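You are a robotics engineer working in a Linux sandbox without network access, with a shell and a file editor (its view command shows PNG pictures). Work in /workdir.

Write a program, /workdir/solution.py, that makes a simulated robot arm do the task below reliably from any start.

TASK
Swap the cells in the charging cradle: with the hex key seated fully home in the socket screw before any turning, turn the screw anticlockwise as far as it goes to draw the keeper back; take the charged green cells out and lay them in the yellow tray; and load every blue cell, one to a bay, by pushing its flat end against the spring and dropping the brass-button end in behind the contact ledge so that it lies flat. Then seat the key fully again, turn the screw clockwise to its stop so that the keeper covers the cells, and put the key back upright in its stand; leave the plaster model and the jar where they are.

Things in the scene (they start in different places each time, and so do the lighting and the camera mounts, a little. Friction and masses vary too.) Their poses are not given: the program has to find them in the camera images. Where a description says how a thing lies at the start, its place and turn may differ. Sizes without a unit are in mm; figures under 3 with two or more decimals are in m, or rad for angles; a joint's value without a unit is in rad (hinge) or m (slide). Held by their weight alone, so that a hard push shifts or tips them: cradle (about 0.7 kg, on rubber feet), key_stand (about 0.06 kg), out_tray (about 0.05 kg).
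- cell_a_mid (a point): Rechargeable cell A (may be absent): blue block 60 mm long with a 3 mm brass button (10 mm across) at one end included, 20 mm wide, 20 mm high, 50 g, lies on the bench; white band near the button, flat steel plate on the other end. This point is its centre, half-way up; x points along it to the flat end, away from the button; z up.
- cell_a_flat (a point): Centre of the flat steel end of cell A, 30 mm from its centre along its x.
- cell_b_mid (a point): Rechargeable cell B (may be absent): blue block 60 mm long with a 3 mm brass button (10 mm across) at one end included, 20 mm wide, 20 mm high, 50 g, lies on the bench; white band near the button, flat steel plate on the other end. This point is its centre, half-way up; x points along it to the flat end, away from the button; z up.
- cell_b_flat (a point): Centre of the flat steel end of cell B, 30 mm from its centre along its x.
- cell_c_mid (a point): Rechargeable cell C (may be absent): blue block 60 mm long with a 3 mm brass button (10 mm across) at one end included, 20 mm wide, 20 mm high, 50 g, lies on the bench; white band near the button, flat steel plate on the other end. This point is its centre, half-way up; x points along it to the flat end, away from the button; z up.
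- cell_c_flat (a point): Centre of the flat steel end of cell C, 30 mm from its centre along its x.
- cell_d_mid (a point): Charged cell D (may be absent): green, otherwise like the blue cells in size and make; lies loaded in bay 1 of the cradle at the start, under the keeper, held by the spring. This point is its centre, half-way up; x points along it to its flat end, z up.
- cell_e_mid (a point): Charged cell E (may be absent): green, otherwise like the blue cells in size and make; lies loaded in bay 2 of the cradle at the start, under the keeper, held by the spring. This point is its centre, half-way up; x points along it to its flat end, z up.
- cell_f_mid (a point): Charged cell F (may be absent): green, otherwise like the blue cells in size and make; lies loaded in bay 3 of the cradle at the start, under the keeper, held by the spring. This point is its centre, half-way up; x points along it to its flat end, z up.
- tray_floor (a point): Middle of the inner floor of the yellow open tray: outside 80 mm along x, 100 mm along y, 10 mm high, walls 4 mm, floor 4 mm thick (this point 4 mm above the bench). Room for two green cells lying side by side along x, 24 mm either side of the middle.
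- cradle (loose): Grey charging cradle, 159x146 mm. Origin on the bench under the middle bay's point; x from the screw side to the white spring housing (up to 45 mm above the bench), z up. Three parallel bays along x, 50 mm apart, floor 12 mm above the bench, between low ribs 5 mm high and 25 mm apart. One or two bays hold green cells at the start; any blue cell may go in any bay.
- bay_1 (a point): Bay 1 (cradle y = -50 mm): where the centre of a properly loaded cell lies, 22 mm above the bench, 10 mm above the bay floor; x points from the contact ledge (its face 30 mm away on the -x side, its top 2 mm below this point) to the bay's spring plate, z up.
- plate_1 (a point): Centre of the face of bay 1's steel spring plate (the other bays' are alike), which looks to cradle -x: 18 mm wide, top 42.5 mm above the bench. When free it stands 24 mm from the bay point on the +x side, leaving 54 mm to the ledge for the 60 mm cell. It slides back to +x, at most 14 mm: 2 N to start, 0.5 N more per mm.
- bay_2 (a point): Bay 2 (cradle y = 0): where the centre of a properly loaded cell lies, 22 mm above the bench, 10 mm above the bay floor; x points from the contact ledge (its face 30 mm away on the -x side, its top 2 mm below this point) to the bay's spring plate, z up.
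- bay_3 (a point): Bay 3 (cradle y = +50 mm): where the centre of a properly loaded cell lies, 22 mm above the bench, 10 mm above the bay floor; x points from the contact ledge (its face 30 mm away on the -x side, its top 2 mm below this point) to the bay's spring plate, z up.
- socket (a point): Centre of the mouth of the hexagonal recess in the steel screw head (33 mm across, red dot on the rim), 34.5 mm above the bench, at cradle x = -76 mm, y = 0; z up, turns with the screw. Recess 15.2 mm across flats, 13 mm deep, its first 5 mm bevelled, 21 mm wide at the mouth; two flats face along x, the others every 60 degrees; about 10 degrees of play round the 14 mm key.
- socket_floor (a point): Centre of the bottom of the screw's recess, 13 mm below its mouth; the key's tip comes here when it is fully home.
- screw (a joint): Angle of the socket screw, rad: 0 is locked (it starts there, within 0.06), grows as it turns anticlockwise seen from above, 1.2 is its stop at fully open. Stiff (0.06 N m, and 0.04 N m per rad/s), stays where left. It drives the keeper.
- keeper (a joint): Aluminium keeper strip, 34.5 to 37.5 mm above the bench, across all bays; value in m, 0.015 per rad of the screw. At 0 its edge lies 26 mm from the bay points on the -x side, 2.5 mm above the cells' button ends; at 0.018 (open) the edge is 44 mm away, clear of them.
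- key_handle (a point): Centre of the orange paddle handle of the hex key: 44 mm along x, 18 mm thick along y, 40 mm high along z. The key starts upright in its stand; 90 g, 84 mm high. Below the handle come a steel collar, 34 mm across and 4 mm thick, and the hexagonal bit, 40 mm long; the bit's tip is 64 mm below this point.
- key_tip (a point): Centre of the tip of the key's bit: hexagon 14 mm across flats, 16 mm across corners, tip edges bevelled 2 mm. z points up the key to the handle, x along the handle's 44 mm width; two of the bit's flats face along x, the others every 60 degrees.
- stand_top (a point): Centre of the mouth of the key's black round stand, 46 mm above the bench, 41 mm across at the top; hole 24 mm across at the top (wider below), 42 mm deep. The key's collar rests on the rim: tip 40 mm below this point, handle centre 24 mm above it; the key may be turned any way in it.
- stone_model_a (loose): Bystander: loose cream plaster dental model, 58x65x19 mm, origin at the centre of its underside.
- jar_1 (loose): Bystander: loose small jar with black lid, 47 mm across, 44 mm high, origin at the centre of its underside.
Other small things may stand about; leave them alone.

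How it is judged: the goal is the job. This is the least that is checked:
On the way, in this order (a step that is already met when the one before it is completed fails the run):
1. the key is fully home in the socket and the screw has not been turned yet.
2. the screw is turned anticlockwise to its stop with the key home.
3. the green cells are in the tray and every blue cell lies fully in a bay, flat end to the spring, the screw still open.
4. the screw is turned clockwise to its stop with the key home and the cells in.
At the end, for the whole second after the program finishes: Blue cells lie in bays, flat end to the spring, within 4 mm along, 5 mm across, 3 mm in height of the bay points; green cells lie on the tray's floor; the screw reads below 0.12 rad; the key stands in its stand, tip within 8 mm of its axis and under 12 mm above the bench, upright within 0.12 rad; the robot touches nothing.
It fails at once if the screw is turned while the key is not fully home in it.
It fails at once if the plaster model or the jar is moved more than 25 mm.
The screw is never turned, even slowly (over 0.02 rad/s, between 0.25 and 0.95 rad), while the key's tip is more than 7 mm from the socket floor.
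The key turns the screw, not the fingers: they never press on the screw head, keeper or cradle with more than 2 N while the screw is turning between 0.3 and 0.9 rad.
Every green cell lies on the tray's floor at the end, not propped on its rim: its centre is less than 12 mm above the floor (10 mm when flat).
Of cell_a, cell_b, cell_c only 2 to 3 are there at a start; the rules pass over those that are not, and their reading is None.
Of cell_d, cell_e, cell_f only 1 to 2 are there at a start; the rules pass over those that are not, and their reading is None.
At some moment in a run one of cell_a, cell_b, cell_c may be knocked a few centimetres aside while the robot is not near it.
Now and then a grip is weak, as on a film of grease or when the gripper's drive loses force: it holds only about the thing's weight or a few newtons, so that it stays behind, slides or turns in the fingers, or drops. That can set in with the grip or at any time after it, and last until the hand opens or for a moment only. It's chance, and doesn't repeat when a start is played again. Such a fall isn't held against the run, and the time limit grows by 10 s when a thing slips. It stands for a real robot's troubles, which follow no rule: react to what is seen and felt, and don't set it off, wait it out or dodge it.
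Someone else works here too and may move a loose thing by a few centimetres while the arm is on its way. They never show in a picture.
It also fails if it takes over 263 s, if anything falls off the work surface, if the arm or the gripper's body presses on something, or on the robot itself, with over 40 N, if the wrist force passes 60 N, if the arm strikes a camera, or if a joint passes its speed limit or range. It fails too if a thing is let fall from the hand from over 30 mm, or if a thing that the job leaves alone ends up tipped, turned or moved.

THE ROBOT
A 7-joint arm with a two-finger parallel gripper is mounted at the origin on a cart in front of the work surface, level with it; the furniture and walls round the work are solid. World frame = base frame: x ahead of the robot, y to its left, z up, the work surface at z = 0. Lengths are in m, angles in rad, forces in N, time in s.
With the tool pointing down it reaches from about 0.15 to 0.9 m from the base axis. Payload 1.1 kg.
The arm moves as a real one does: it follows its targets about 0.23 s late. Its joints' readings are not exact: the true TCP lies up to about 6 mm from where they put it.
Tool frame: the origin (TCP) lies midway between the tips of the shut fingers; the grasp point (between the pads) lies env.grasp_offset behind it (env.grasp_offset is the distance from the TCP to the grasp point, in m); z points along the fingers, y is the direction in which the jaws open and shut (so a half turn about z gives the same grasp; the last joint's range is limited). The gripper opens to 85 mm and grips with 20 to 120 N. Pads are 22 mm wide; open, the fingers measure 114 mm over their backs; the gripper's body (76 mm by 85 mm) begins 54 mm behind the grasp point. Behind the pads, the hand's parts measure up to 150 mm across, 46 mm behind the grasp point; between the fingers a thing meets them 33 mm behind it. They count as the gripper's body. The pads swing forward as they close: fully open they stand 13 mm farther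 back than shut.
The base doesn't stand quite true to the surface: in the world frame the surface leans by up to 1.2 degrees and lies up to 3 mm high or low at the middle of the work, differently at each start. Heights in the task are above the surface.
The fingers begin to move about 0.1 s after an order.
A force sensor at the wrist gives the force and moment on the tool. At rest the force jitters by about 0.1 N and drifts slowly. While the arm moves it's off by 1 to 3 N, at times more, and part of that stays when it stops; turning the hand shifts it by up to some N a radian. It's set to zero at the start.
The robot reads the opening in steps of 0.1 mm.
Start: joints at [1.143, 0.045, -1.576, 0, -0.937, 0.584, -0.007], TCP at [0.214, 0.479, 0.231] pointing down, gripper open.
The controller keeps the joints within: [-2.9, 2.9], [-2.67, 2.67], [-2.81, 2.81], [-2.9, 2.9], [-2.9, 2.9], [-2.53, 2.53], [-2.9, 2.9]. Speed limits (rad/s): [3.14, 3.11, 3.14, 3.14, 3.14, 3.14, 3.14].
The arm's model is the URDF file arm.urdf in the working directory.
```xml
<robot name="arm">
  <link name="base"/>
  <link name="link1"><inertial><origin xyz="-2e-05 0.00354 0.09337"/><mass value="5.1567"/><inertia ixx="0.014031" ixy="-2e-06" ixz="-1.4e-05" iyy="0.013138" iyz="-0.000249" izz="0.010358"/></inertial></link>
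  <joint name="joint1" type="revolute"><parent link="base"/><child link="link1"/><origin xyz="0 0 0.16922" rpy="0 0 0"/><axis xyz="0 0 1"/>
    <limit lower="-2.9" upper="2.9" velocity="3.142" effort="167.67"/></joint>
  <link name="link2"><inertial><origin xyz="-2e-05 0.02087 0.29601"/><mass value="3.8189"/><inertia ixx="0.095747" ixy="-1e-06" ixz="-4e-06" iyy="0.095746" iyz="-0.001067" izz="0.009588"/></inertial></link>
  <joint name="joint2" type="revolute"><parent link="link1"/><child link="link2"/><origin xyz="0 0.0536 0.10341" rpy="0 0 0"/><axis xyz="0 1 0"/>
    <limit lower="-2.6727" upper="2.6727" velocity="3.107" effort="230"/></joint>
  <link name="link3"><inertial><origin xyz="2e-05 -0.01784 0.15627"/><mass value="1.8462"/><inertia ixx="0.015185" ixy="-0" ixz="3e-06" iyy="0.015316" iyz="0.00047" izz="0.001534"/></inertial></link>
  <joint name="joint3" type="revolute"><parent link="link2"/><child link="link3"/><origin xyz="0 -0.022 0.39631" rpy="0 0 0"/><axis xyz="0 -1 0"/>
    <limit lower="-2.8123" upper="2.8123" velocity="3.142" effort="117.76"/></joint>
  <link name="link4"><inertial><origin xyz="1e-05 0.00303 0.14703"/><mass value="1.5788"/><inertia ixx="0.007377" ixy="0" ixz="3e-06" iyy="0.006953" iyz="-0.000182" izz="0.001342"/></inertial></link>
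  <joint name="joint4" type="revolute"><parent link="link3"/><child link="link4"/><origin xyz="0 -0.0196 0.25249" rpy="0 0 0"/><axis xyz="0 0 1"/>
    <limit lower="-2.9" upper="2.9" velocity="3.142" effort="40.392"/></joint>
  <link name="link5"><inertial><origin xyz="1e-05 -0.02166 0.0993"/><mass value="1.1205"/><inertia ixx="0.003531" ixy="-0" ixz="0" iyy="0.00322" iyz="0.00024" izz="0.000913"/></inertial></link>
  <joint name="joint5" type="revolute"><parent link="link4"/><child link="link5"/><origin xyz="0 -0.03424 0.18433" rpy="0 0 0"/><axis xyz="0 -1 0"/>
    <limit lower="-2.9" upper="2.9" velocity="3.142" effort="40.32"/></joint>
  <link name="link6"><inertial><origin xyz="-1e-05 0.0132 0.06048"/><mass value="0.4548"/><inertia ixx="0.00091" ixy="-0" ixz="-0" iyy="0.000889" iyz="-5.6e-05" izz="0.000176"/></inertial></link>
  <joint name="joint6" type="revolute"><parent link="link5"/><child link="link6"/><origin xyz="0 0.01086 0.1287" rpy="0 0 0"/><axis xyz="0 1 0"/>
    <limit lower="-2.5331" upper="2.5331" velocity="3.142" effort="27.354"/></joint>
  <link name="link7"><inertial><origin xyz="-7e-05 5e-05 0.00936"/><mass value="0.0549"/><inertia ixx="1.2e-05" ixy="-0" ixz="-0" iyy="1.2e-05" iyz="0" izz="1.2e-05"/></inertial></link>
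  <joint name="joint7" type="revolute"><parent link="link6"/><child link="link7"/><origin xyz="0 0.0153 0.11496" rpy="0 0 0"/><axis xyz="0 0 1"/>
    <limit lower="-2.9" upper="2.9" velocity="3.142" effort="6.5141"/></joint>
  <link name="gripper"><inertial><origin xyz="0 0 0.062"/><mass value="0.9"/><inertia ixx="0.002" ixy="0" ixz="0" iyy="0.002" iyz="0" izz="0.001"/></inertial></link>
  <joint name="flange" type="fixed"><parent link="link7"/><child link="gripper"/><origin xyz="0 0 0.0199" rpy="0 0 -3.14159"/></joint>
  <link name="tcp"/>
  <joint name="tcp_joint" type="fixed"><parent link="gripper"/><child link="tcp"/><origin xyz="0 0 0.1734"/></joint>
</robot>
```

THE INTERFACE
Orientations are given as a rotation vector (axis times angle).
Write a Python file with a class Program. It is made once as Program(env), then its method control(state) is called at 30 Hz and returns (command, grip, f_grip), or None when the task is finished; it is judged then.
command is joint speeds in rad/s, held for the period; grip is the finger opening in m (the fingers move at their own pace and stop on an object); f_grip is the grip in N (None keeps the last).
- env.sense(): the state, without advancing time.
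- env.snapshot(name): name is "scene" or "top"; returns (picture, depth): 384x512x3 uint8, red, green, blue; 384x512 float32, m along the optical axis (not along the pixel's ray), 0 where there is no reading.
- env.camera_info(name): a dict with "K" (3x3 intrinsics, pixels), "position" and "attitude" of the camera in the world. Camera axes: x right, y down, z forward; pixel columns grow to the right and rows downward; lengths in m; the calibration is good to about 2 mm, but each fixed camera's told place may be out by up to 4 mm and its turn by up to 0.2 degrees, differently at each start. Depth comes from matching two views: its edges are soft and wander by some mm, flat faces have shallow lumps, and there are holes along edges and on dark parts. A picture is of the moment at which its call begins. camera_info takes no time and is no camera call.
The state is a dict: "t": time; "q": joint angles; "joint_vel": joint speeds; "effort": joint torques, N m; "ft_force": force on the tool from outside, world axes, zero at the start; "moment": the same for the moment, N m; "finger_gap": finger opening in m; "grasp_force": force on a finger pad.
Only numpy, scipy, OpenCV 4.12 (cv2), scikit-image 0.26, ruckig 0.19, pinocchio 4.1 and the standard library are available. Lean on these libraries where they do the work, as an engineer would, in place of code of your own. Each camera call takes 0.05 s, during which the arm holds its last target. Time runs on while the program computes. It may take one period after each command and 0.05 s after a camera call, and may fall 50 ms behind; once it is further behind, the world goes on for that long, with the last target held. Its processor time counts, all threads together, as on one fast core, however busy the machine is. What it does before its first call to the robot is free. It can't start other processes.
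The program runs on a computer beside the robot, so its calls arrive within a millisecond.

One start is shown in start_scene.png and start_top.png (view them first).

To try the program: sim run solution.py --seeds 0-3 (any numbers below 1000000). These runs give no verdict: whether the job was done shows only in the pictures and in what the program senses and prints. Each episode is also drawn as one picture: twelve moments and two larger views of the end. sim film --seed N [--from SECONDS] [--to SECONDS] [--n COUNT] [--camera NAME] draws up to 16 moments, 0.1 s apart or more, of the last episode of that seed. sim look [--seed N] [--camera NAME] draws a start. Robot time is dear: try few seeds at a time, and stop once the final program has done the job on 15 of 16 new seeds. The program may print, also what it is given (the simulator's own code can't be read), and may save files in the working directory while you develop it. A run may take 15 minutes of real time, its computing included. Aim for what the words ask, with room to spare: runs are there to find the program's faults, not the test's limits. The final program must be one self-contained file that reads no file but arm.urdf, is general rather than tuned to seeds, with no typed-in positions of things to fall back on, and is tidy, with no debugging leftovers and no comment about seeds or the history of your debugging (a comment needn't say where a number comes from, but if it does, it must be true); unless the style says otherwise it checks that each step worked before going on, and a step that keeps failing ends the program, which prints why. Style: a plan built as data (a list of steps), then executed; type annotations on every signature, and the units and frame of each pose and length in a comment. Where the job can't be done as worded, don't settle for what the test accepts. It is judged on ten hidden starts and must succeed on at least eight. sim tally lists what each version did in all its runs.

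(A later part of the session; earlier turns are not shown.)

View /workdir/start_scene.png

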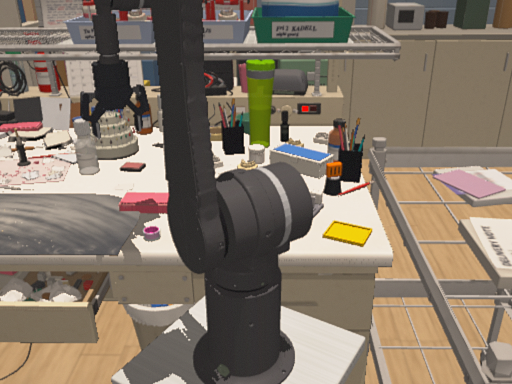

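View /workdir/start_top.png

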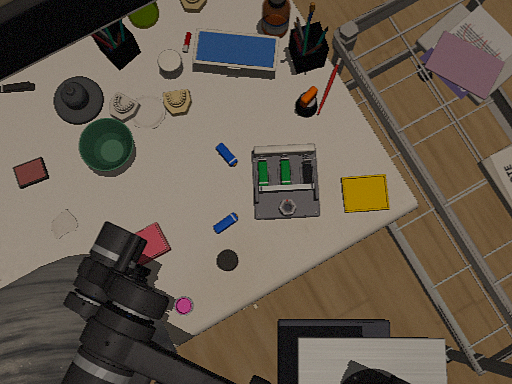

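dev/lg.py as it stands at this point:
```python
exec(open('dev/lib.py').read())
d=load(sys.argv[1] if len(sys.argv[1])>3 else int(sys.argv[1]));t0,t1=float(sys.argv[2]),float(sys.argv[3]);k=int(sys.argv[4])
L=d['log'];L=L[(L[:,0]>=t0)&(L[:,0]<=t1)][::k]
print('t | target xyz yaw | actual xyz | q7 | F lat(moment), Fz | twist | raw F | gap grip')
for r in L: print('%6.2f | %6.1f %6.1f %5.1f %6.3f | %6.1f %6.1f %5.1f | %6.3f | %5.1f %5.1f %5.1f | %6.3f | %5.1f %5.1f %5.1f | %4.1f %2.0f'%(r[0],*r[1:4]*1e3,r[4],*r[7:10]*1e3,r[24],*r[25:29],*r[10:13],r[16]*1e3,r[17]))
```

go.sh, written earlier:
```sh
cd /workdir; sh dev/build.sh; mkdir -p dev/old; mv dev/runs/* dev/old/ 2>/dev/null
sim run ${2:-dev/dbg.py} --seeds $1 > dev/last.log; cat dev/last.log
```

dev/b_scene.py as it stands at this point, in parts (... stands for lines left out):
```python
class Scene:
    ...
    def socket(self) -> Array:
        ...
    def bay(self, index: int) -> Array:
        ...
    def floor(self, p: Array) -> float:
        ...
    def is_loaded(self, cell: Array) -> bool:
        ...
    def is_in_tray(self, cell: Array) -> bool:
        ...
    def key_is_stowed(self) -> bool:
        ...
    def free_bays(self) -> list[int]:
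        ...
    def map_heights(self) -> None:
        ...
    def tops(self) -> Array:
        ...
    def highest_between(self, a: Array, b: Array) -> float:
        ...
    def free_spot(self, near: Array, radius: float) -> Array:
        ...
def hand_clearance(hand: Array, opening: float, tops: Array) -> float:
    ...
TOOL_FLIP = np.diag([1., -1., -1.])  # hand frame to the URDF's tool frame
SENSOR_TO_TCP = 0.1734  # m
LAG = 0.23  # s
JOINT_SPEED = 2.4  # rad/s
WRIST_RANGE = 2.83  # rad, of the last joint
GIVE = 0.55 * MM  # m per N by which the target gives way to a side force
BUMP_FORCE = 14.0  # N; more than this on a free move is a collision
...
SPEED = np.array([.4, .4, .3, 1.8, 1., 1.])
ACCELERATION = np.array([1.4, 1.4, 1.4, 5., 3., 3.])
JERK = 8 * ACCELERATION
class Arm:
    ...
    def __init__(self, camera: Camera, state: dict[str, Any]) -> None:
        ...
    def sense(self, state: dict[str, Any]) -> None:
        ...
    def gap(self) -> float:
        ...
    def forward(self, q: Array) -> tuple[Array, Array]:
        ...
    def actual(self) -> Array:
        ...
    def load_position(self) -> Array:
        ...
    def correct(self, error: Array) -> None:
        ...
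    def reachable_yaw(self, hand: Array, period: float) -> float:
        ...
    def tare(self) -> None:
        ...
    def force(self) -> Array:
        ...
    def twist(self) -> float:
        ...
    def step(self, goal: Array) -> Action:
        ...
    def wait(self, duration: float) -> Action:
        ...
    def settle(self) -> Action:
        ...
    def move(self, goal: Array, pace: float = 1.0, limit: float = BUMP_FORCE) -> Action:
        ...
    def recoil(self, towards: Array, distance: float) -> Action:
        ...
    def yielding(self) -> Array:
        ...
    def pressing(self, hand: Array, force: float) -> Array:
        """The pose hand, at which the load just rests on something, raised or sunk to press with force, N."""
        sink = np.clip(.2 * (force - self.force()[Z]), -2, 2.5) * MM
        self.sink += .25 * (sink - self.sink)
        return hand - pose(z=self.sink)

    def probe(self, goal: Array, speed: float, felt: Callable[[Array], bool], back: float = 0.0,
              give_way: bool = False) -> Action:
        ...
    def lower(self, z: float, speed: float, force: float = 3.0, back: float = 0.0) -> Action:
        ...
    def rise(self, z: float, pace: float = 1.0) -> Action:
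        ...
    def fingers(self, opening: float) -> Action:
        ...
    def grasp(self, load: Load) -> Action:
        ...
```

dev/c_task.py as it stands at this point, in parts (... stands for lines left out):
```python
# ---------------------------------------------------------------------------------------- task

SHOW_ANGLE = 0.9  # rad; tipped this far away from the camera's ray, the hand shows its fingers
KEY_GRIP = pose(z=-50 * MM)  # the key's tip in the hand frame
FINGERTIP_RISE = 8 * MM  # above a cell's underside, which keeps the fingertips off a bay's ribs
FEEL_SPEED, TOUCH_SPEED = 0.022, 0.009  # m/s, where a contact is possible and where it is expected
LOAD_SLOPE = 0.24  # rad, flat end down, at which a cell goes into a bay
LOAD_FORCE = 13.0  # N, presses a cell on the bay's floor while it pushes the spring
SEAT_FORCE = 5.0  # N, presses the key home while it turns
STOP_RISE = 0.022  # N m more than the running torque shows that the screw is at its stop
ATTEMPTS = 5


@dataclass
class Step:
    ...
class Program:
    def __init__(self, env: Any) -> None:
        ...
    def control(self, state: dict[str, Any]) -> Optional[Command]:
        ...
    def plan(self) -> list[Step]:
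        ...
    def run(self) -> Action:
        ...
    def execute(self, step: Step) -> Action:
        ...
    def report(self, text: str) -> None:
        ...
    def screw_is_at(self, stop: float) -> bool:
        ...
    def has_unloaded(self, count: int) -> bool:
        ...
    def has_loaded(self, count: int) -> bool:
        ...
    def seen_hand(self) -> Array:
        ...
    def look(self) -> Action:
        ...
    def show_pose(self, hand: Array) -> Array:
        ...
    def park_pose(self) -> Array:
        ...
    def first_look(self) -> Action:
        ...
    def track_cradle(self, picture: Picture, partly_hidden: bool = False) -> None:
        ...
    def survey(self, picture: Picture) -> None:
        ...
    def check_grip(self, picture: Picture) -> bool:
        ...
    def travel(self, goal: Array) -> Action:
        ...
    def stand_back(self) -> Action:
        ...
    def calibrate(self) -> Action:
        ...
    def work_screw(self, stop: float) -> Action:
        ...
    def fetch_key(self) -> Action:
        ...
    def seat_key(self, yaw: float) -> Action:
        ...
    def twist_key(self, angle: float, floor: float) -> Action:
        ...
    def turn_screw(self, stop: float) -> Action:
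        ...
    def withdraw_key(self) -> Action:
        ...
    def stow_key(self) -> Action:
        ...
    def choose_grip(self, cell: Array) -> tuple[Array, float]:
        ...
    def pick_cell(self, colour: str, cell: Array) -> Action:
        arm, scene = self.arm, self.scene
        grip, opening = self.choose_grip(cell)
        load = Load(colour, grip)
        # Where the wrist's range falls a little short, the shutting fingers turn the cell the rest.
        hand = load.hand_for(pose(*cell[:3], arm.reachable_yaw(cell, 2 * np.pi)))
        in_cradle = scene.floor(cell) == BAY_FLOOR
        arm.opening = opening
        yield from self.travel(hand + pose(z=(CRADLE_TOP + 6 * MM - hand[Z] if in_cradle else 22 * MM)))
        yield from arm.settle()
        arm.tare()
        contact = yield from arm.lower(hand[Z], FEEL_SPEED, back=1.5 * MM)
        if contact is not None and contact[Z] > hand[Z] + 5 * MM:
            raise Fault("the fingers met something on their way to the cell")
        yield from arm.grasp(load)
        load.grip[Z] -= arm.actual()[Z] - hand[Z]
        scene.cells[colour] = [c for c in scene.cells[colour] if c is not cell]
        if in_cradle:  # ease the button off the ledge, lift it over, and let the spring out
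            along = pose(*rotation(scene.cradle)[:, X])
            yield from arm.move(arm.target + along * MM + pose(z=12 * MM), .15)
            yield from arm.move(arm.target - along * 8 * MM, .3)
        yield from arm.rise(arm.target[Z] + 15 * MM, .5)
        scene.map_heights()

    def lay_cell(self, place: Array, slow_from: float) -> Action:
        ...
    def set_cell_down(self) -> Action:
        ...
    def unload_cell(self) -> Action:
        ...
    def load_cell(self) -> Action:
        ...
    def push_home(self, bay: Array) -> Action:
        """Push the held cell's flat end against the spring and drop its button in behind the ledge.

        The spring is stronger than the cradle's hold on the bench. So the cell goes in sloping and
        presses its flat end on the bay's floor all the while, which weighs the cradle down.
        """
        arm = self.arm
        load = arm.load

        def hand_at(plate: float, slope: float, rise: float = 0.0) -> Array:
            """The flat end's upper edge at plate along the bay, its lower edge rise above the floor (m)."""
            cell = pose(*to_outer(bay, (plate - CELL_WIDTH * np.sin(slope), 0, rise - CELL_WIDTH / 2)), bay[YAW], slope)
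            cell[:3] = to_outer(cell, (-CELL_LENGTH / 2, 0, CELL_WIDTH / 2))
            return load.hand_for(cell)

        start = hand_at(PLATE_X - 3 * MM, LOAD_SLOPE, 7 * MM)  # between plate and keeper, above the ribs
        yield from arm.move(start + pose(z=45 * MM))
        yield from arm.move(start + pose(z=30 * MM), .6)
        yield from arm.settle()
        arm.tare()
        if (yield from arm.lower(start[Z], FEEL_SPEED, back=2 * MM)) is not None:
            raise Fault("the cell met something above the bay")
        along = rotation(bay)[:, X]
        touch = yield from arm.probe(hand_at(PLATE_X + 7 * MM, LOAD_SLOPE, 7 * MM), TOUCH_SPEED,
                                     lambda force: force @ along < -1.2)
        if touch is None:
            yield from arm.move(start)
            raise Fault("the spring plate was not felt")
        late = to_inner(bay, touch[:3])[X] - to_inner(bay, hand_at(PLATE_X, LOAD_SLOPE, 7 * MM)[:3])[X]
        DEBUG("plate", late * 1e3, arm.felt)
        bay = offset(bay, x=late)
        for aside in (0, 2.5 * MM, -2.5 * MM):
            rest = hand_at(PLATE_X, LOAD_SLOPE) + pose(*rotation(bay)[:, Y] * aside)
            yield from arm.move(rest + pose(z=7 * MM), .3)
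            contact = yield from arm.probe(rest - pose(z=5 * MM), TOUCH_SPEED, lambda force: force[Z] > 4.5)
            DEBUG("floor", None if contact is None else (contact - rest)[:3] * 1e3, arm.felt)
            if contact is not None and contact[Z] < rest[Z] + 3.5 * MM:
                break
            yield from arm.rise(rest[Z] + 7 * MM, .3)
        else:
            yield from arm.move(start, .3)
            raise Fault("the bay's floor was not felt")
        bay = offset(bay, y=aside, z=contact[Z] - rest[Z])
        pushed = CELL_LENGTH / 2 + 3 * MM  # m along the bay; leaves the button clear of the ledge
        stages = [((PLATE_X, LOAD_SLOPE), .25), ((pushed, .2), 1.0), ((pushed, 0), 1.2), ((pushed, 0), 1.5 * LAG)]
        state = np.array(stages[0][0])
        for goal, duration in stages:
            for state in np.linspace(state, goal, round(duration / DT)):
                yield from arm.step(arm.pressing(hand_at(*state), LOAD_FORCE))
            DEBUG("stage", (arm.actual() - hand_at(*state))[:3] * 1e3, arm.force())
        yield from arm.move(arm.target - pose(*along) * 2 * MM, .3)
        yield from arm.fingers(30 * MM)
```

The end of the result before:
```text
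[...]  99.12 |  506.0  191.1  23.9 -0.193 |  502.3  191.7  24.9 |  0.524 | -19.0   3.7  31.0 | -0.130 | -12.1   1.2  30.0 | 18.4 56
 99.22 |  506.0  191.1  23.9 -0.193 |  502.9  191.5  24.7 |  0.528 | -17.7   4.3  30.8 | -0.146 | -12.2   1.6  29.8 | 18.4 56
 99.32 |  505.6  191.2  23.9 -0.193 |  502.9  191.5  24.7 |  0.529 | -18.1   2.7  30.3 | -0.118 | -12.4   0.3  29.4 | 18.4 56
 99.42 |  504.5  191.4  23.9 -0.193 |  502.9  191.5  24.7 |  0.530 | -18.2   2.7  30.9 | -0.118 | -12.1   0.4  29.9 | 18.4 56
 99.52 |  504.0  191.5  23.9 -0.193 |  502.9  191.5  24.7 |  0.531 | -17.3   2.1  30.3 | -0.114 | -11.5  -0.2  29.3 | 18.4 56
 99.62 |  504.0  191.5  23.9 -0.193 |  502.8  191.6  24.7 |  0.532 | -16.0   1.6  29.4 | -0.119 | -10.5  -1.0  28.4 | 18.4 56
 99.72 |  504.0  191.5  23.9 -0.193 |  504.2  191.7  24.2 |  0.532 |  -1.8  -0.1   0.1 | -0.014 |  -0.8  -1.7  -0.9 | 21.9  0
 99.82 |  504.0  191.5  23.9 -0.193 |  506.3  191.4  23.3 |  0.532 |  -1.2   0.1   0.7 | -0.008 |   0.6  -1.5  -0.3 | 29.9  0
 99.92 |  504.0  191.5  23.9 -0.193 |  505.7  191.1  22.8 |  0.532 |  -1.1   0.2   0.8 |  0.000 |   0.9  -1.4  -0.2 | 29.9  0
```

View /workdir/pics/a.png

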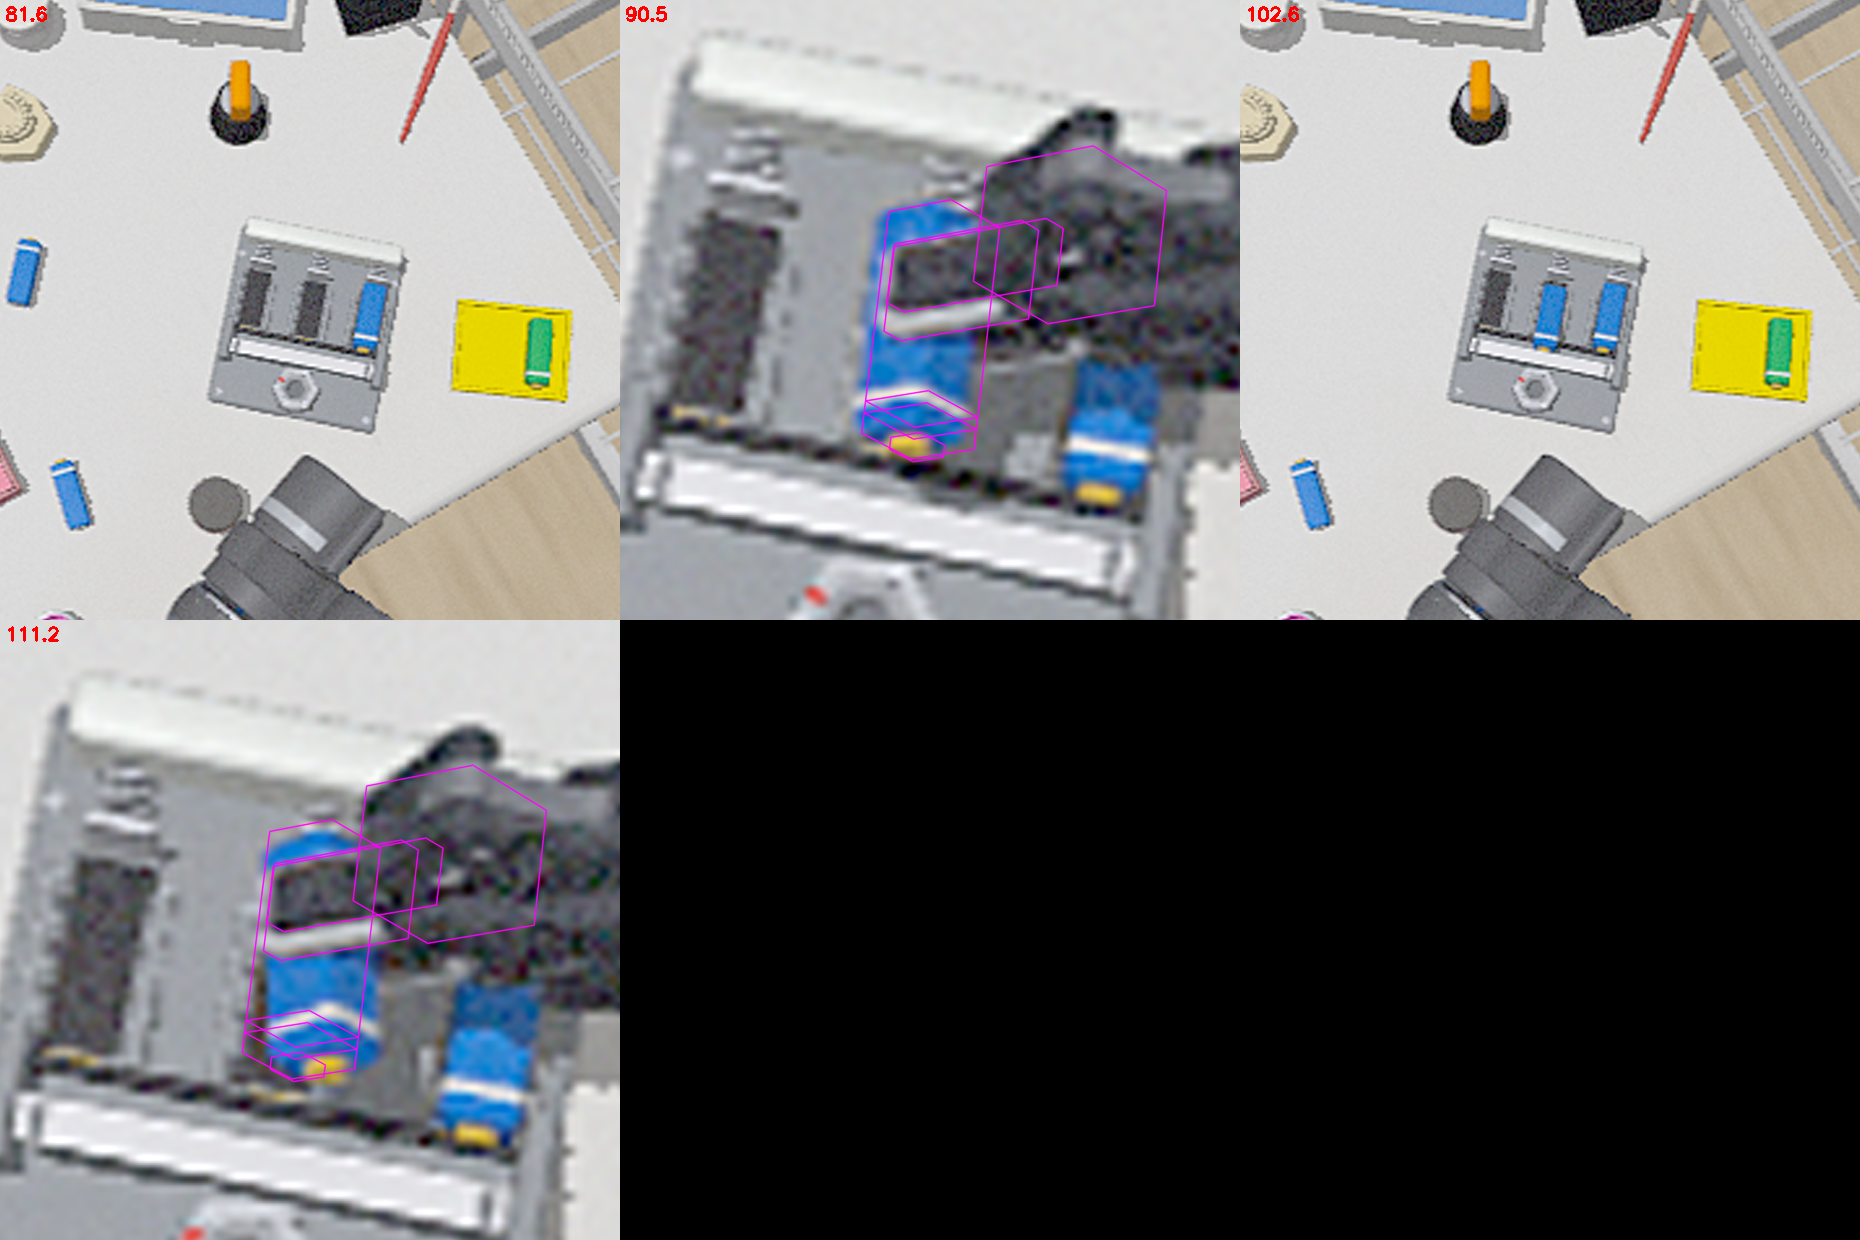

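```bash
cd /workdir; python - <<'E'
s=open('dev/b_scene.py').read()
s=s.replace("np.clip(.2 * (force - self.force()[Z]), -2, 2.5)","np.clip(.25 * (force - self.force()[Z]), -3.5, 2.5)")
open('dev/b_scene.py','w').write(s)
s=open('dev/c_task.py').read()
a=s.index('        stages = [((PLATE_X')
s=s[:a]+'''        # The arm is soft sideways, so its target has to lead it until it is really there.
        lead, slope = PLATE_X - pushed, LOAD_SLOPE  # m, rad
        for _ in range(round(7 / DT)):
            short = (hand_at(pushed, slope) - arm.actual())[:3] @ along
            lead = min(lead + np.clip(3.5 * short, -10 * MM, 16 * MM) * DT, 20 * MM)
            if short < 1.5 * MM:
                slope -= .2 * DT
            if slope < -.04:
                break
            yield from arm.step(arm.pressing(hand_at(pushed + lead, max(slope, 0)), LOAD_FORCE))
        else:
            yield from arm.move(hand_at(PLATE_X - 3 * MM, LOAD_SLOPE, 7 * MM), .2, np.inf)
            raise Fault("the cell does not push the spring back")
        DEBUG("loaded", (arm.actual() - hand_at(pushed, 0))[:3] * 1e3, lead * 1e3, arm.force())
        yield from arm.move(hand_at(pushed - 2 * MM, 0) + pose(z=MM), .3, np.inf)
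        yield from arm.wait(LAG / 2)
        yield from arm.fingers(30 * MM)
'''
s=s.replace("LOAD_FORCE = 13.0","LOAD_FORCE = 12.0")
s=s.replace('''            yield from arm.move(arm.target - along * 8 * MM, .3)''','''            if scene.is_loaded(cell):
                yield from arm.move(arm.target - along * 7 * MM, .3)''')
open('dev/c_task.py','w').write(s)
E
sh dev/go.sh 0-1; grep -h -E 'plate|floor|loaded|survey|socket|peck|stop|grip ' dev/runs/*.txt
```

```text
seed 0: ran (162.55 s, 7.2 s of it while the program computed)
  peaks (forces smoothed over 0.04 s; joint_speed as a share of its limit): {'wrist_N': 29.45, 'joint_speed': 0.73}; upsets: ['cell_a knocked at 46.3 s']
  printed:
    dev/runs/1799224774319
       1.5 s  match the arm to the camera
      13.3 s  open the keeper
      48.1 s  lay green cell 1 in the tray
      61.3 s  load blue cell 1
      81.3 s  load blue cell 2
     102.8 s  load blue cell 3
     124.8 s  shut the keeper
     160.4 s  finished
seed 1: ran (156.43 s, 5.92 s of it while the program computed)
  peaks (forces smoothed over 0.04 s; joint_speed as a share of its limit): {'wrist_N': 38.67, 'joint_speed': 0.73}; upsets: ['cell_b knocked at 38.7 s']
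  printed:
    dev/runs/1799224774467
       1.6 s  match the arm to the camera
      13.2 s  open the keeper
      47.6 s  lay green cell 1 in the tray
      61.7 s  load blue cell 1
      70.2 s    the cell sits badly in the fingers
      78.3 s  load blue cell 1
      98.5 s  load blue cell 2
     119.8 s  shut the keeper
     154.3 s  finished
seed 0 drawn, picture: /workdir/pics/film_19_0.png
seed 1 drawn, picture: /workdir/pics/film_19_1.png
2 run
        1.5 survey [[2.0759, 0.3524]] []
        13.3 survey [[2.3772, 0.412]] []
        24.1 grip orange [-0.9432, -1.0104, -0.028] 0.8485
        29.2 peck [1.2402, 0.3611, 1.981] [-1.1957, -1.5497, 9.916]
        33.5 stop -0.007 0.0466 0.0796 [1.8161, -0.6757, 2.0046]
        34.7 socket error [-2.1593, 0.5572] [-1.1564, -0.0847, 7.1924] 0.0088
        38.2 grip orange [-1.261, 0.2098, -0.029] 0.8283
        48.1 survey [[1.1042, 0.2969]] []
        61.3 survey [] [[0.5472, -21.0776]]
        69.3 grip blue [0.7038, -2.7915, -0.0019] 0.7006
        74.0 plate 0.0333 [-1.4272, 0.0468, -1.0735]
        75.2 floor [0.7347, 0.0003, 0.8546] [-4.0133, 1.2281, 5.7229]
        77.7 loaded [0.7087, -0.3909, 1.1972] 6.8886 [-14.5323, 3.5615, 14.0459]
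        81.3 survey [[0.8034, -49.1766]] [[0.3626, -21.0585]]
        90.6 grip blue [1.847, -2.9747, 0.0063] 0.7257
        95.5 plate 0.9435 [-1.8262, 1.2942, -0.5648]
        96.7 floor [0.5716, 0.1418, 0.6171] [-4.4699, 1.1974, 6.175]
        99.2 loaded [0.2123, -0.8629, 1.3479] 7.8204 [-19.3117, 6.3873, 22.2264]
        102.8 survey [[1.1337, -49.0149], [1.4303, 0.3774]] [[0.4215, -21.0937]]
        112.5 grip blue [2.4068, -2.0424, 0.0021] 0.7252
        117.4 plate 0.8868 [-1.9158, 1.2765, -0.5629]
        118.7 floor [0.5253, 0.0556, -0.4725] [-3.6594, 0.9442, 5.0641]
        121.2 loaded [0.8605, -0.8222, 1.2336] 7.0287 [-18.1322, 5.0319, 21.5464]
        124.8 survey [[1.2804, -48.7942], [1.4716, 0.5794], [1.0849, 49.9428]] [[0.4507, -21.0548]]
        136.1 grip orange [-1.5578, -0.8317, -0.005] 0.8633
        141.1 peck [0.6511, 0.1699, 1.9132] [-0.8611, -0.5876, 6.603]
        145.5 stop -0.0181 0.0647 0.0921 [0.0397, 0.2828, 1.9055]
        146.7 socket error [-0.4995, -0.5069] [-0.2719, -1.1049, 4.7025] -0.0058
        150.3 grip orange [-2.241, 0.0403, -0.0227] 0.8337
        160.4 survey [[2.213, -48.9387], [1.9934, 0.4116], [2.2204, 49.8493]] [[0.4641, -21.0463]]
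        1.6 survey [[1.8031, -50.1101]] []
        13.2 survey [[1.7996, -50.0628]] []
        23.8 grip orange [-0.2424, -0.2, 0.0029] 0.8108
        29.1 peck [0.6239, 0.2673, 1.0736] [-0.7724, -0.8848, 6.5006]
        33.3 stop 0.012 0.0696 0.0923 [0.6075, 0.241, 1.0455]
        34.5 socket error [-0.6901, -0.3184] [0.0831, -0.1387, 8.4705] 0.0076
        38.0 grip orange [-0.6567, 0.7073, -0.0139] 0.7407
        47.6 survey [[0.9967, -50.1288]] []
        61.7 survey [] [[-1.3198, -21.9621]]
        70.2 grip blue [-0.2701, -3.209, 0.0234] 0.879
        78.3 survey [] [[-1.2031, -22.0452]]
        85.7 grip blue [-0.4658, -0.0089, -0.0193] 0.8476
        90.5 plate 1.3467 [-1.2013, -0.3954, -0.8183]
        91.9 floor [0.6658, -0.0114, -1.6784] [-3.6727, -0.6221, 5.4285]
        94.9 loaded [1.8249, -0.0513, 1.4765] 8.9393 [-20.7756, -1.1212, 21.9033]
        98.5 survey [[0.9103, -50.1244]] [[-1.4121, -22.0524]]
        106.5 grip blue [-0.4051, -3.3756, -0.0239] 0.8469
        111.6 plate 1.3452 [-1.3859, -0.7476, -0.75]
        113.1 floor [0.5001, -0.1084, -2.907] [-3.729, -0.6522, 5.0656]
        116.1 loaded [-0.2017, -0.5446, 1.5944] 13.8596 [-30.4113, -2.7866, 29.4078]
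        119.8 survey [[0.4263, -0.4821], [0.8794, -50.1799]] [[-1.03, -22.0253]]
        130.3 grip orange [-1.804, -0.2976, 0.0228] 0.8349
        135.6 peck [0.6691, 0.2873, 1.0945] [-0.6526, -0.6956, 6.5754]
        140.0 stop -0.0004 0.0691 0.099 [0.372, -1.4208, 0.9584]
        141.2 socket error [-0.6043, 1.203] [0.1432, 0.3881, 11.3316] -0.0365
        144.8 grip orange [-1.6023, 0.4478, -0.0288] 0.6709
        154.3 survey [[1.3764, -0.4542], [1.6556, -50.2252]] [[-1.2875, -22.0652]]
```

View /workdir/pics/film_19_0.png

```bash
cd /workdir; python dev/lg.py 4467 113 117 3 | cut -c1-130; python dev/lg.py 4319 96.6 100 3 | cut -c1-130; grep -E 'choose|grasp|lay' dev/runs/*4467.txt; sim tally | tail -5
```

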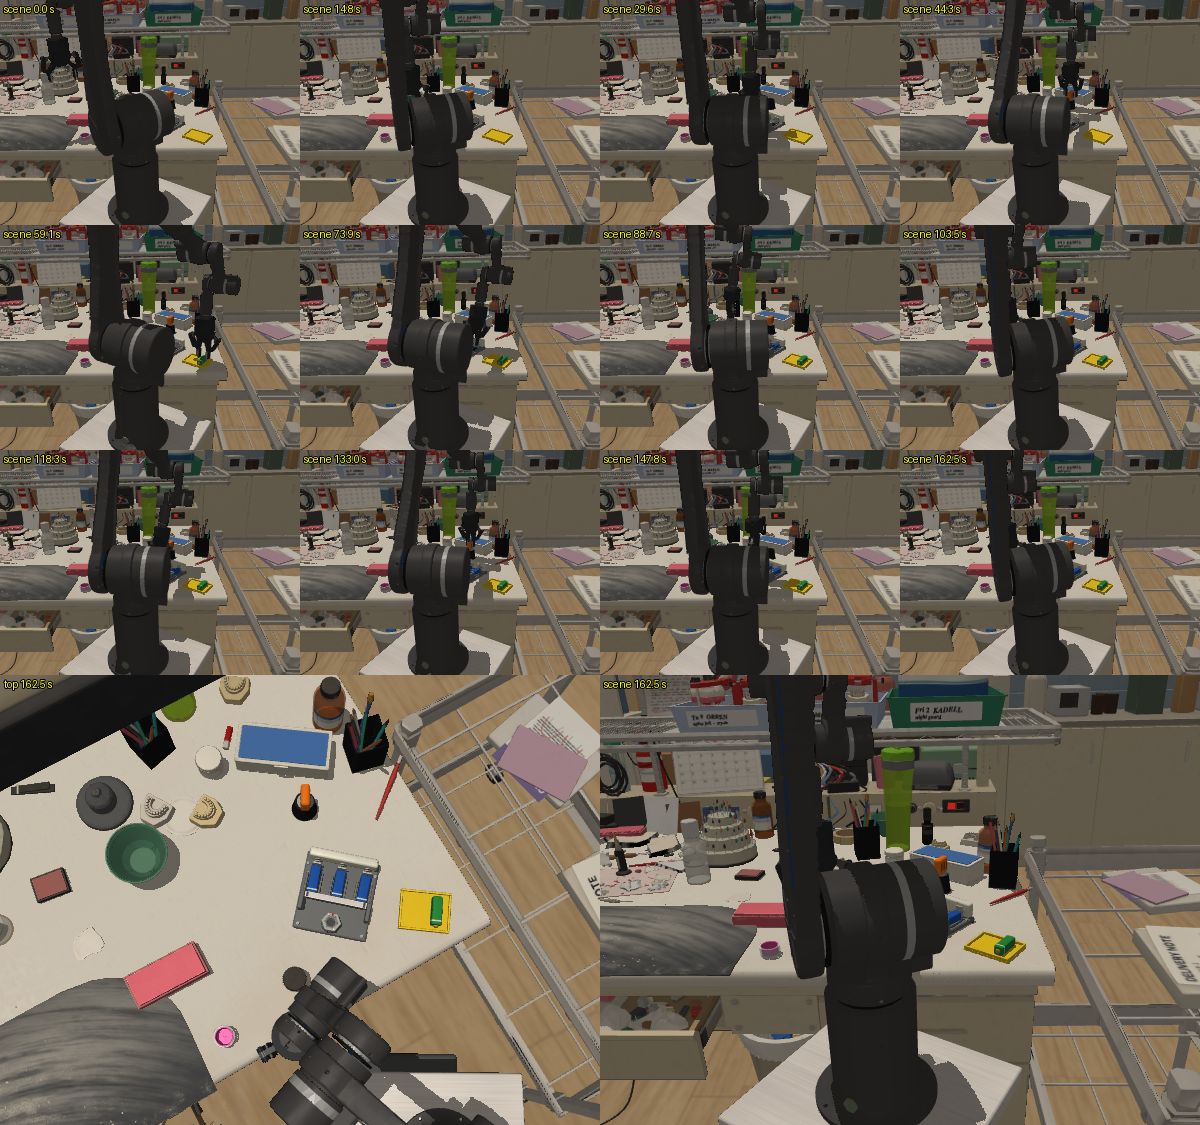

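```text
t | target xyz yaw | actual xyz | q7 | F lat(moment), Fz | twist | raw F | gap grip
113.03 |  506.1  314.7  29.0  0.215 |  506.6  314.6  26.8 |  0.253 |  -4.3  -0.6   6.6 | -0.005 |  -3.4  -0.2   6.3 | 18.2 52
113.12 |  507.1  314.9  26.3  0.215 |  506.6  314.6  26.8 |  0.253 |  -4.4  -0.6   6.5 | -0.003 |  -3.3  -0.2   6.1 | 18.2 52
113.22 |  508.7  315.2  25.8  0.215 |  506.6  314.6  26.8 |  0.253 |  -4.4  -0.8   6.4 |  0.008 |  -3.4  -0.4   6.0 | 18.2 52
113.33 |  510.3  315.6  26.2  0.215 |  506.5  314.5  26.5 |  0.252 |  -6.6  -1.0  13.2 | -0.018 |  -4.3  -0.5  12.8 | 18.4 52
113.42 |  511.8  315.9  27.2  0.215 |  506.6  314.6  26.5 |  0.252 | -10.8  -3.3  16.2 |  0.044 |  -7.8  -2.6  15.8 | 18.4 53
113.53 |  513.4  316.3  27.6  0.215 |  506.8  314.6  26.6 |  0.252 | -13.2  -2.6  15.6 |  0.010 | -10.0  -1.7  15.2 | 18.4 53
113.62 |  515.0  316.6  27.6  0.215 |  507.0  314.6  26.7 |  0.251 | -14.9  -2.5  14.8 | -0.011 | -11.2  -2.1  14.4 | 18.4 52
113.72 |  516.5  317.0  27.5  0.215 |  508.0  314.8  26.7 |  0.251 | -14.2  -2.9  13.7 | -0.002 | -10.9  -2.3  13.3 | 18.4 52
113.83 |  518.1  317.3  27.3  0.215 |  509.2  315.1  26.8 |  0.250 | -14.6  -2.7  13.2 |  0.004 | -11.4  -1.8  12.8 | 18.2 52
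113.92 |  519.7  317.6  27.4  0.215 |  510.3  315.3  26.7 |  0.250 | -15.4  -2.8  14.5 | -0.008 | -12.2  -1.8  14.1 | 18.2 52
114.03 |  521.0  317.9  27.5  0.215 |  511.3  315.5  26.7 |  0.249 | -16.4  -3.1  15.0 |  0.003 | -13.0  -2.2  14.7 | 18.2 52
114.12 |  522.1  318.2  27.6  0.215 |  512.5  315.8  26.8 |  0.249 | -16.6  -3.0  15.0 |  0.001 | -13.2  -2.0  14.6 | 18.2 52
114.22 |  522.7  318.3  27.6  0.215 |  513.5  316.0  26.8 |  0.249 | -17.1  -3.0  14.9 | -0.013 | -13.9  -2.1  14.5 | 18.2 52
114.33 |  523.0  318.4  27.2  0.215 |  514.3  316.2  26.8 |  0.248 | -17.7  -3.3  15.4 | -0.008 | -13.8  -2.4  15.0 | 18.2 52
114.42 |  523.3  318.4  26.9  0.215 |  514.5  316.3  26.7 |  0.248 | -18.5  -4.5  16.6 |  0.034 | -14.7  -3.5  16.3 | 18.4 52
114.53 |  523.5  318.5  27.4  0.215 |  514.5  316.3  26.5 |  0.249 | -23.4  -6.0  22.9 |  0.059 | -18.0  -4.6  22.5 | 18.4 53
114.62 |  523.8  318.5  27.4  0.215 |  514.8  316.3  26.3 |  0.251 | -24.2  -4.2  21.8 |  0.002 | -18.6  -3.3  21.4 | 18.4 53
114.72 |  523.9  318.6  26.9  0.215 |  514.9  316.4  26.0 |  0.254 | -24.0  -3.6  20.8 |  0.009 | -19.8  -2.8  20.4 | 18.4 53
114.83 |  524.2  318.6  26.4  0.215 |  514.6  316.3  25.7 |  0.258 | -23.0  -2.7  19.7 | -0.005 | -18.9  -1.3  19.3 | 18.4 53
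114.92 |  524.6  318.7  25.9  0.215 |  514.3  316.2  25.4 |  0.261 | -22.7  -2.2  20.0 | -0.015 | -18.3  -1.7  19.6 | 18.4 53
115.03 |  525.2  318.8  25.6  0.215 |  514.1  316.2  25.0 |  0.265 | -24.1  -2.3  21.9 | -0.010 | -19.6  -1.4  21.5 | 18.4 53
115.12 |  525.7  319.0  26.0  0.215 |  513.8  316.1  24.7 |  0.270 | -25.5  -2.4  23.7 |  0.014 | -21.2  -1.7  23.3 | 18.4 53
115.22 |  526.4  319.1  26.1  0.215 |  513.7  316.1  24.5 |  0.273 | -25.8  -2.2  23.1 |  0.016 | -22.0  -1.7  22.7 | 18.4 53
115.33 |  527.0  319.2  26.1  0.215 |  513.8  316.0  24.4 |  0.274 | -26.4  -2.6  23.3 |  0.012 | -22.0  -2.1  22.9 | 18.4 53
115.42 |  527.6  319.4  26.3  0.215 |  513.8  316.0  24.4 |  0.275 | -27.7  -2.7  24.5 |  0.009 | -23.3  -2.3  24.1 | 18.4 53
115.53 |  528.1  319.5  25.8  0.215 |  514.9  316.2  24.3 |  0.275 | -26.9  -2.5  23.2 |  0.021 | -23.1  -1.8  22.8 | 18.4 53
115.62 |  528.4  319.5  25.6  0.215 |  515.1  316.3  24.2 |  0.277 | -28.8  -2.9  25.9 |  0.032 | -24.4  -2.2  25.6 | 18.4 54
115.72 |  528.8  319.6  25.3  0.215 |  515.0  316.2  24.0 |  0.279 | -30.3  -3.0  27.5 |  0.019 | -25.8  -2.5  27.2 | 18.4 54
115.83 |  529.2  319.7  25.0  0.215 |  515.4  316.3  23.7 |  0.284 | -29.0  -3.2  27.6 |  0.047 | -25.3  -2.8  27.2 | 18.4 54
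115.92 |  529.3  319.7  25.0  0.215 |  516.0  316.3  23.4 |  0.289 | -29.9  -2.9  28.6 |  0.048 | -26.3  -2.3  28.2 | 18.4 54
116.03 |  529.5  319.8  25.0  0.215 |  515.8  316.3  23.2 |  0.293 | -30.2  -2.7  28.9 |  0.036 | -26.9  -3.0  28.5 | 18.4 54
116.12 |  528.9  319.7  24.9  0.215 |  516.5  316.4  23.0 |  0.295 | -28.5  -3.0  27.6 |  0.056 | -25.7  -2.8  27.2 | 18.4 54
116.22 |  525.3  318.9  24.3  0.215 |  516.8  316.4  22.9 |  0.296 | -29.1  -3.0  28.8 |  0.056 | -26.3  -2.5  28.4 | 18.4 54
116.33 |  519.7  317.6  23.4  0.215 |  516.7  316.4  22.9 |  0.297 | -27.4  -3.2  29.0 |  0.062 | -25.1  -2.6  28.6 | 18.4 54
116.42 |  515.2  316.7  22.7  0.215 |  516.5  316.4  22.8 |  0.299 | -22.1  -3.3  26.6 |  0.049 | -20.5  -3.1  26.2 | 18.4 54
116.53 |  514.0  316.4  22.5  0.215 |  516.3  316.4  22.7 |  0.301 | -14.8  -3.0  22.6 |  0.051 | -13.9  -3.1  22.2 | 18.4 54
116.62 |  514.0  316.4  22.5  0.215 |  516.3  316.4  22.7 |  0.302 |  -9.1  -2.6  19.1 |  0.057 |  -8.3  -2.1  18.7 | 18.4 53
116.72 |  514.0  316.4  22.5  0.215 |  516.2  316.4  22.7 |  0.303 |  -6.4  -2.3  17.7 |  0.054 |  -5.5  -1.8  17.3 | 18.4 53
116.83 |  514.0  316.4  22.5  0.215 |  516.5  316.5  22.3 |  0.304 |  -1.2  -0.3   0.7 | -0.003 |  -1.0   0.1   0.3 | 21.9  0
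116.92 |  514.0  316.4  22.5  0.215 |  515.9  316.1  20.8 |  0.305 |  -1.1  -0.3  -0.1 | -0.002 |  -0.4   0.1  -0.5 | 29.9  0
t | target xyz yaw | actual xyz | q7 | F lat(moment), Fz | twist | raw F | gap grip
 96.62 |  499.1  192.7  27.6 -0.179 |  499.7  192.9  27.5 |  0.412 |  -5.3   1.5   8.9 | -0.012 |  -2.9   0.1   7.9 | 18.4 52
 96.72 |  500.7  192.4  27.1 -0.179 |  499.7  192.9  27.5 |  0.412 |  -5.2   1.7   8.9 | -0.003 |  -3.1   0.2   7.9 | 18.4 52
 96.82 |  502.3  192.1  27.0 -0.179 |  499.7  192.9  27.5 |  0.412 |  -5.2   1.6   9.2 | -0.019 |  -3.0  -0.0   8.2 | 18.4 52
 96.92 |  503.9  191.9  27.2 -0.179 |  499.6  192.8  27.3 |  0.411 |  -7.5   4.2  13.2 | -0.060 |  -4.3   2.1  12.2 | 18.4 53
 97.02 |  505.4  191.6  28.0 -0.179 |  499.7  192.8  27.3 |  0.410 | -11.6   4.2  16.0 | -0.021 |  -7.6   1.9  15.0 | 18.4 53
 97.12 |  507.0  191.3  28.4 -0.179 |  500.0  192.7  27.4 |  0.409 | -13.7   4.2  16.1 | -0.007 |  -8.5   1.5  15.1 | 18.4 53
 97.22 |  508.6  191.0  28.3 -0.179 |  500.8  192.4  27.5 |  0.409 | -13.7   3.8  14.3 | -0.012 |  -9.1   1.4  13.3 | 18.4 53
 97.32 |  510.2  190.7  28.2 -0.179 |  502.1  192.2  27.5 |  0.408 | -13.5   4.2  13.5 | -0.014 |  -9.6   2.4  12.5 | 18.4 53
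 97.42 |  511.7  190.4  28.0 -0.179 |  503.2  191.9  27.5 |  0.407 | -13.9   4.6  13.5 | -0.011 |  -9.2   2.8  12.5 | 18.4 53
 97.52 |  513.2  190.2  28.1 -0.179 |  504.3  191.7  27.5 |  0.406 | -14.9   5.1  14.5 | -0.027 | -10.3   3.3  13.5 | 18.4 53
 97.62 |  514.2  190.0  28.2 -0.179 |  505.3  191.5  27.5 |  0.405 | -15.8   5.2  14.9 | -0.020 | -11.1   3.2  13.9 | 18.4 53
 97.72 |  514.9  189.9  28.2 -0.179 |  506.4  191.3  27.5 |  0.404 | -16.1   5.5  14.7 | -0.018 | -11.1   3.6  13.7 | 18.4 53
 97.82 |  515.3  189.8  27.8 -0.179 |  507.2  191.2  27.5 |  0.404 | -16.4   5.4  14.4 | -0.039 | -11.3   3.3  13.4 | 18.4 53
 97.92 |  515.7  189.7  27.3 -0.179 |  507.4  191.2  27.5 |  0.404 | -16.5   5.0  14.6 | -0.005 | -11.7   3.0  13.6 | 18.4 53
 98.02 |  516.0  189.7  27.5 -0.179 |  508.0  191.2  27.2 |  0.407 | -21.1   6.2  20.1 |  0.002 | -14.8   3.8  19.1 | 18.4 53
 98.12 |  516.3  189.6  27.3 -0.179 |  507.8  191.2  27.0 |  0.412 | -20.0   8.0  19.1 | -0.051 | -13.9   5.4  18.1 | 18.4 53
 98.22 |  516.6  189.6  26.8 -0.179 |  508.2  191.0  26.7 |  0.418 | -18.3   6.6  17.8 | -0.032 | -12.7   4.3  16.7 | 18.4 53
 98.32 |  516.5  189.6  26.2 -0.179 |  509.4  190.4  26.2 |  0.425 | -17.5   6.0  17.5 | -0.015 | -12.6   3.8  16.4 | 18.4 53
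 98.42 |  516.4  189.6  25.8 -0.179 |  509.5  190.3  25.8 |  0.432 | -18.3   6.4  18.8 | -0.001 | -13.7   3.6  17.7 | 18.4 53
 98.52 |  516.4  189.6  25.5 -0.179 |  509.3  190.4  25.4 |  0.441 | -19.2   6.9  19.8 | -0.004 | -14.4   5.0  18.8 | 18.4 53
 98.62 |  516.5  189.6  25.3 -0.179 |  509.0  190.4  25.0 |  0.449 | -20.0   7.2  21.4 |  0.004 | -14.6   4.9  20.4 | 18.4 54
 98.72 |  516.8  189.5  25.0 -0.179 |  508.8  190.5  24.6 |  0.459 | -19.8   6.6  21.4 |  0.009 | -15.5   4.4  20.4 | 18.4 54
 98.82 |  517.2  189.4  24.6 -0.179 |  509.1  190.3  24.2 |  0.468 | -19.5   6.7  21.6 |  0.043 | -15.7   4.3  20.6 | 18.4 54
 98.92 |  517.4  189.4  24.2 -0.179 |  509.5  190.1  23.8 |  0.478 | -20.4   7.0  23.1 |  0.039 | -17.1   4.4  22.1 | 18.4 54
 99.02 |  517.4  189.4  24.3 -0.179 |  509.8  190.0  23.4 |  0.489 | -20.6   7.4  23.8 |  0.057 | -17.3   5.5  22.8 | 18.4 54
 99.12 |  517.5  189.4  24.4 -0.179 |  509.8  190.0  23.1 |  0.497 | -19.4   6.5  22.8 |  0.030 | -15.9   4.4  21.8 | 18.4 54
 99.22 |  516.9  189.5  24.3 -0.179 |  511.0  189.7  23.0 |  0.502 | -16.5   4.7  19.6 |  0.024 | -14.1   2.3  18.6 | 18.4 54
 99.32 |  513.8  190.1  23.8 -0.179 |  511.8  189.4  22.9 |  0.504 | -16.3   4.7  19.4 |  0.012 | -14.0   2.6  18.3 | 18.4 54
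 99.42 |  509.7  190.8  23.0 -0.179 |  511.7  189.5  22.8 |  0.506 | -14.5   3.2  19.9 | -0.004 | -11.9   1.4  18.8 | 18.4 54
 99.52 |  507.9  191.1  22.7 -0.179 |  511.7  189.5  22.8 |  0.509 | -10.2   0.3  18.4 | -0.017 |  -8.0  -1.1  17.4 | 18.4 53
 99.62 |  507.8  191.1  22.7 -0.179 |  511.6  189.6  22.8 |  0.512 |  -5.5  -2.3  16.5 | -0.028 |  -3.9  -3.7  15.5 | 18.4 53
 99.72 |  507.8  191.1  22.7 -0.179 |  511.6  189.6  22.8 |  0.513 |  -2.8  -3.6  14.4 | -0.029 |  -1.0  -4.3  13.4 | 18.4 53
 99.82 |  507.8  191.1  22.7 -0.179 |  511.6  189.6  22.8 |  0.514 |  -1.5  -4.1  14.0 | -0.033 |   0.2  -5.0  13.0 | 18.4 53
 99.92 |  507.8  191.1  22.7 -0.179 |  510.1  189.6  21.4 |  0.515 |  -1.2   0.2   0.8 | -0.002 |   1.0  -1.3  -0.2 | 29.6  0
        20.5 grasp 17.228 58.9316 [-0.7698, -0.159, 2.8149]
47.6 lay green cell 1 in the tray
        47.6 choose 6.0 [-0.006, 0.0, 0.002, 0.0, 0.0, 0.0] 0.042
        52.8 grasp 18.542 51.7224 [-2.717, -0.7186, 9.0968]
        58.7 lay [0.6678, -0.1721, 1.8001]
        61.7 choose 4.0284 [0.016, 0.0, 0.002, 0.0, 0.0, 0.0] 0.042
        67.0 grasp 18.396 52.5867 [-2.304, -1.5819, 10.7678]
        75.3 lay [0.7068, 0.0647, -0.7811]
        78.3 choose 6.0 [-0.006, 0.0, 0.002, 0.0, 0.0, 0.0] 0.042
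        82.8 grasp 18.542 53.4214 [-2.8372, -0.431, 14.0103]
        98.5 choose 6.0 [-0.006, 0.0, 0.002, 0.0, 0.0, 0.0] 0.042
        103.7 grasp 18.396 52.563 [-1.9019, -1.9307, 12.0789]
        127.1 grasp 17.228 59.0434 [-0.6675, -0.0919, 3.9961]
version 7, dev/dbg.py: 1 runs, on seeds 0; peak wrist force 19 N, highest fall 0 mm, largest shift of a thing to be left alone 0 mm
version 8, dev/dbg.py: 1 runs, on seeds 0; peak wrist force 19 N, highest fall 0 mm, largest shift of a thing to be left alone 0 mm
version 9, dev/dbg.py: 1 runs, on seeds 0; peak wrist force 33 N, highest fall 0 mm, largest shift of a thing to be left alone 0 mm
version 10, dev/dbg.py: 2 runs, on seeds 0-1; peak wrist force 39 N, highest fall 0 mm, largest shift of a thing to be left alone 0 mm
The program as it stands hasn't run.
```

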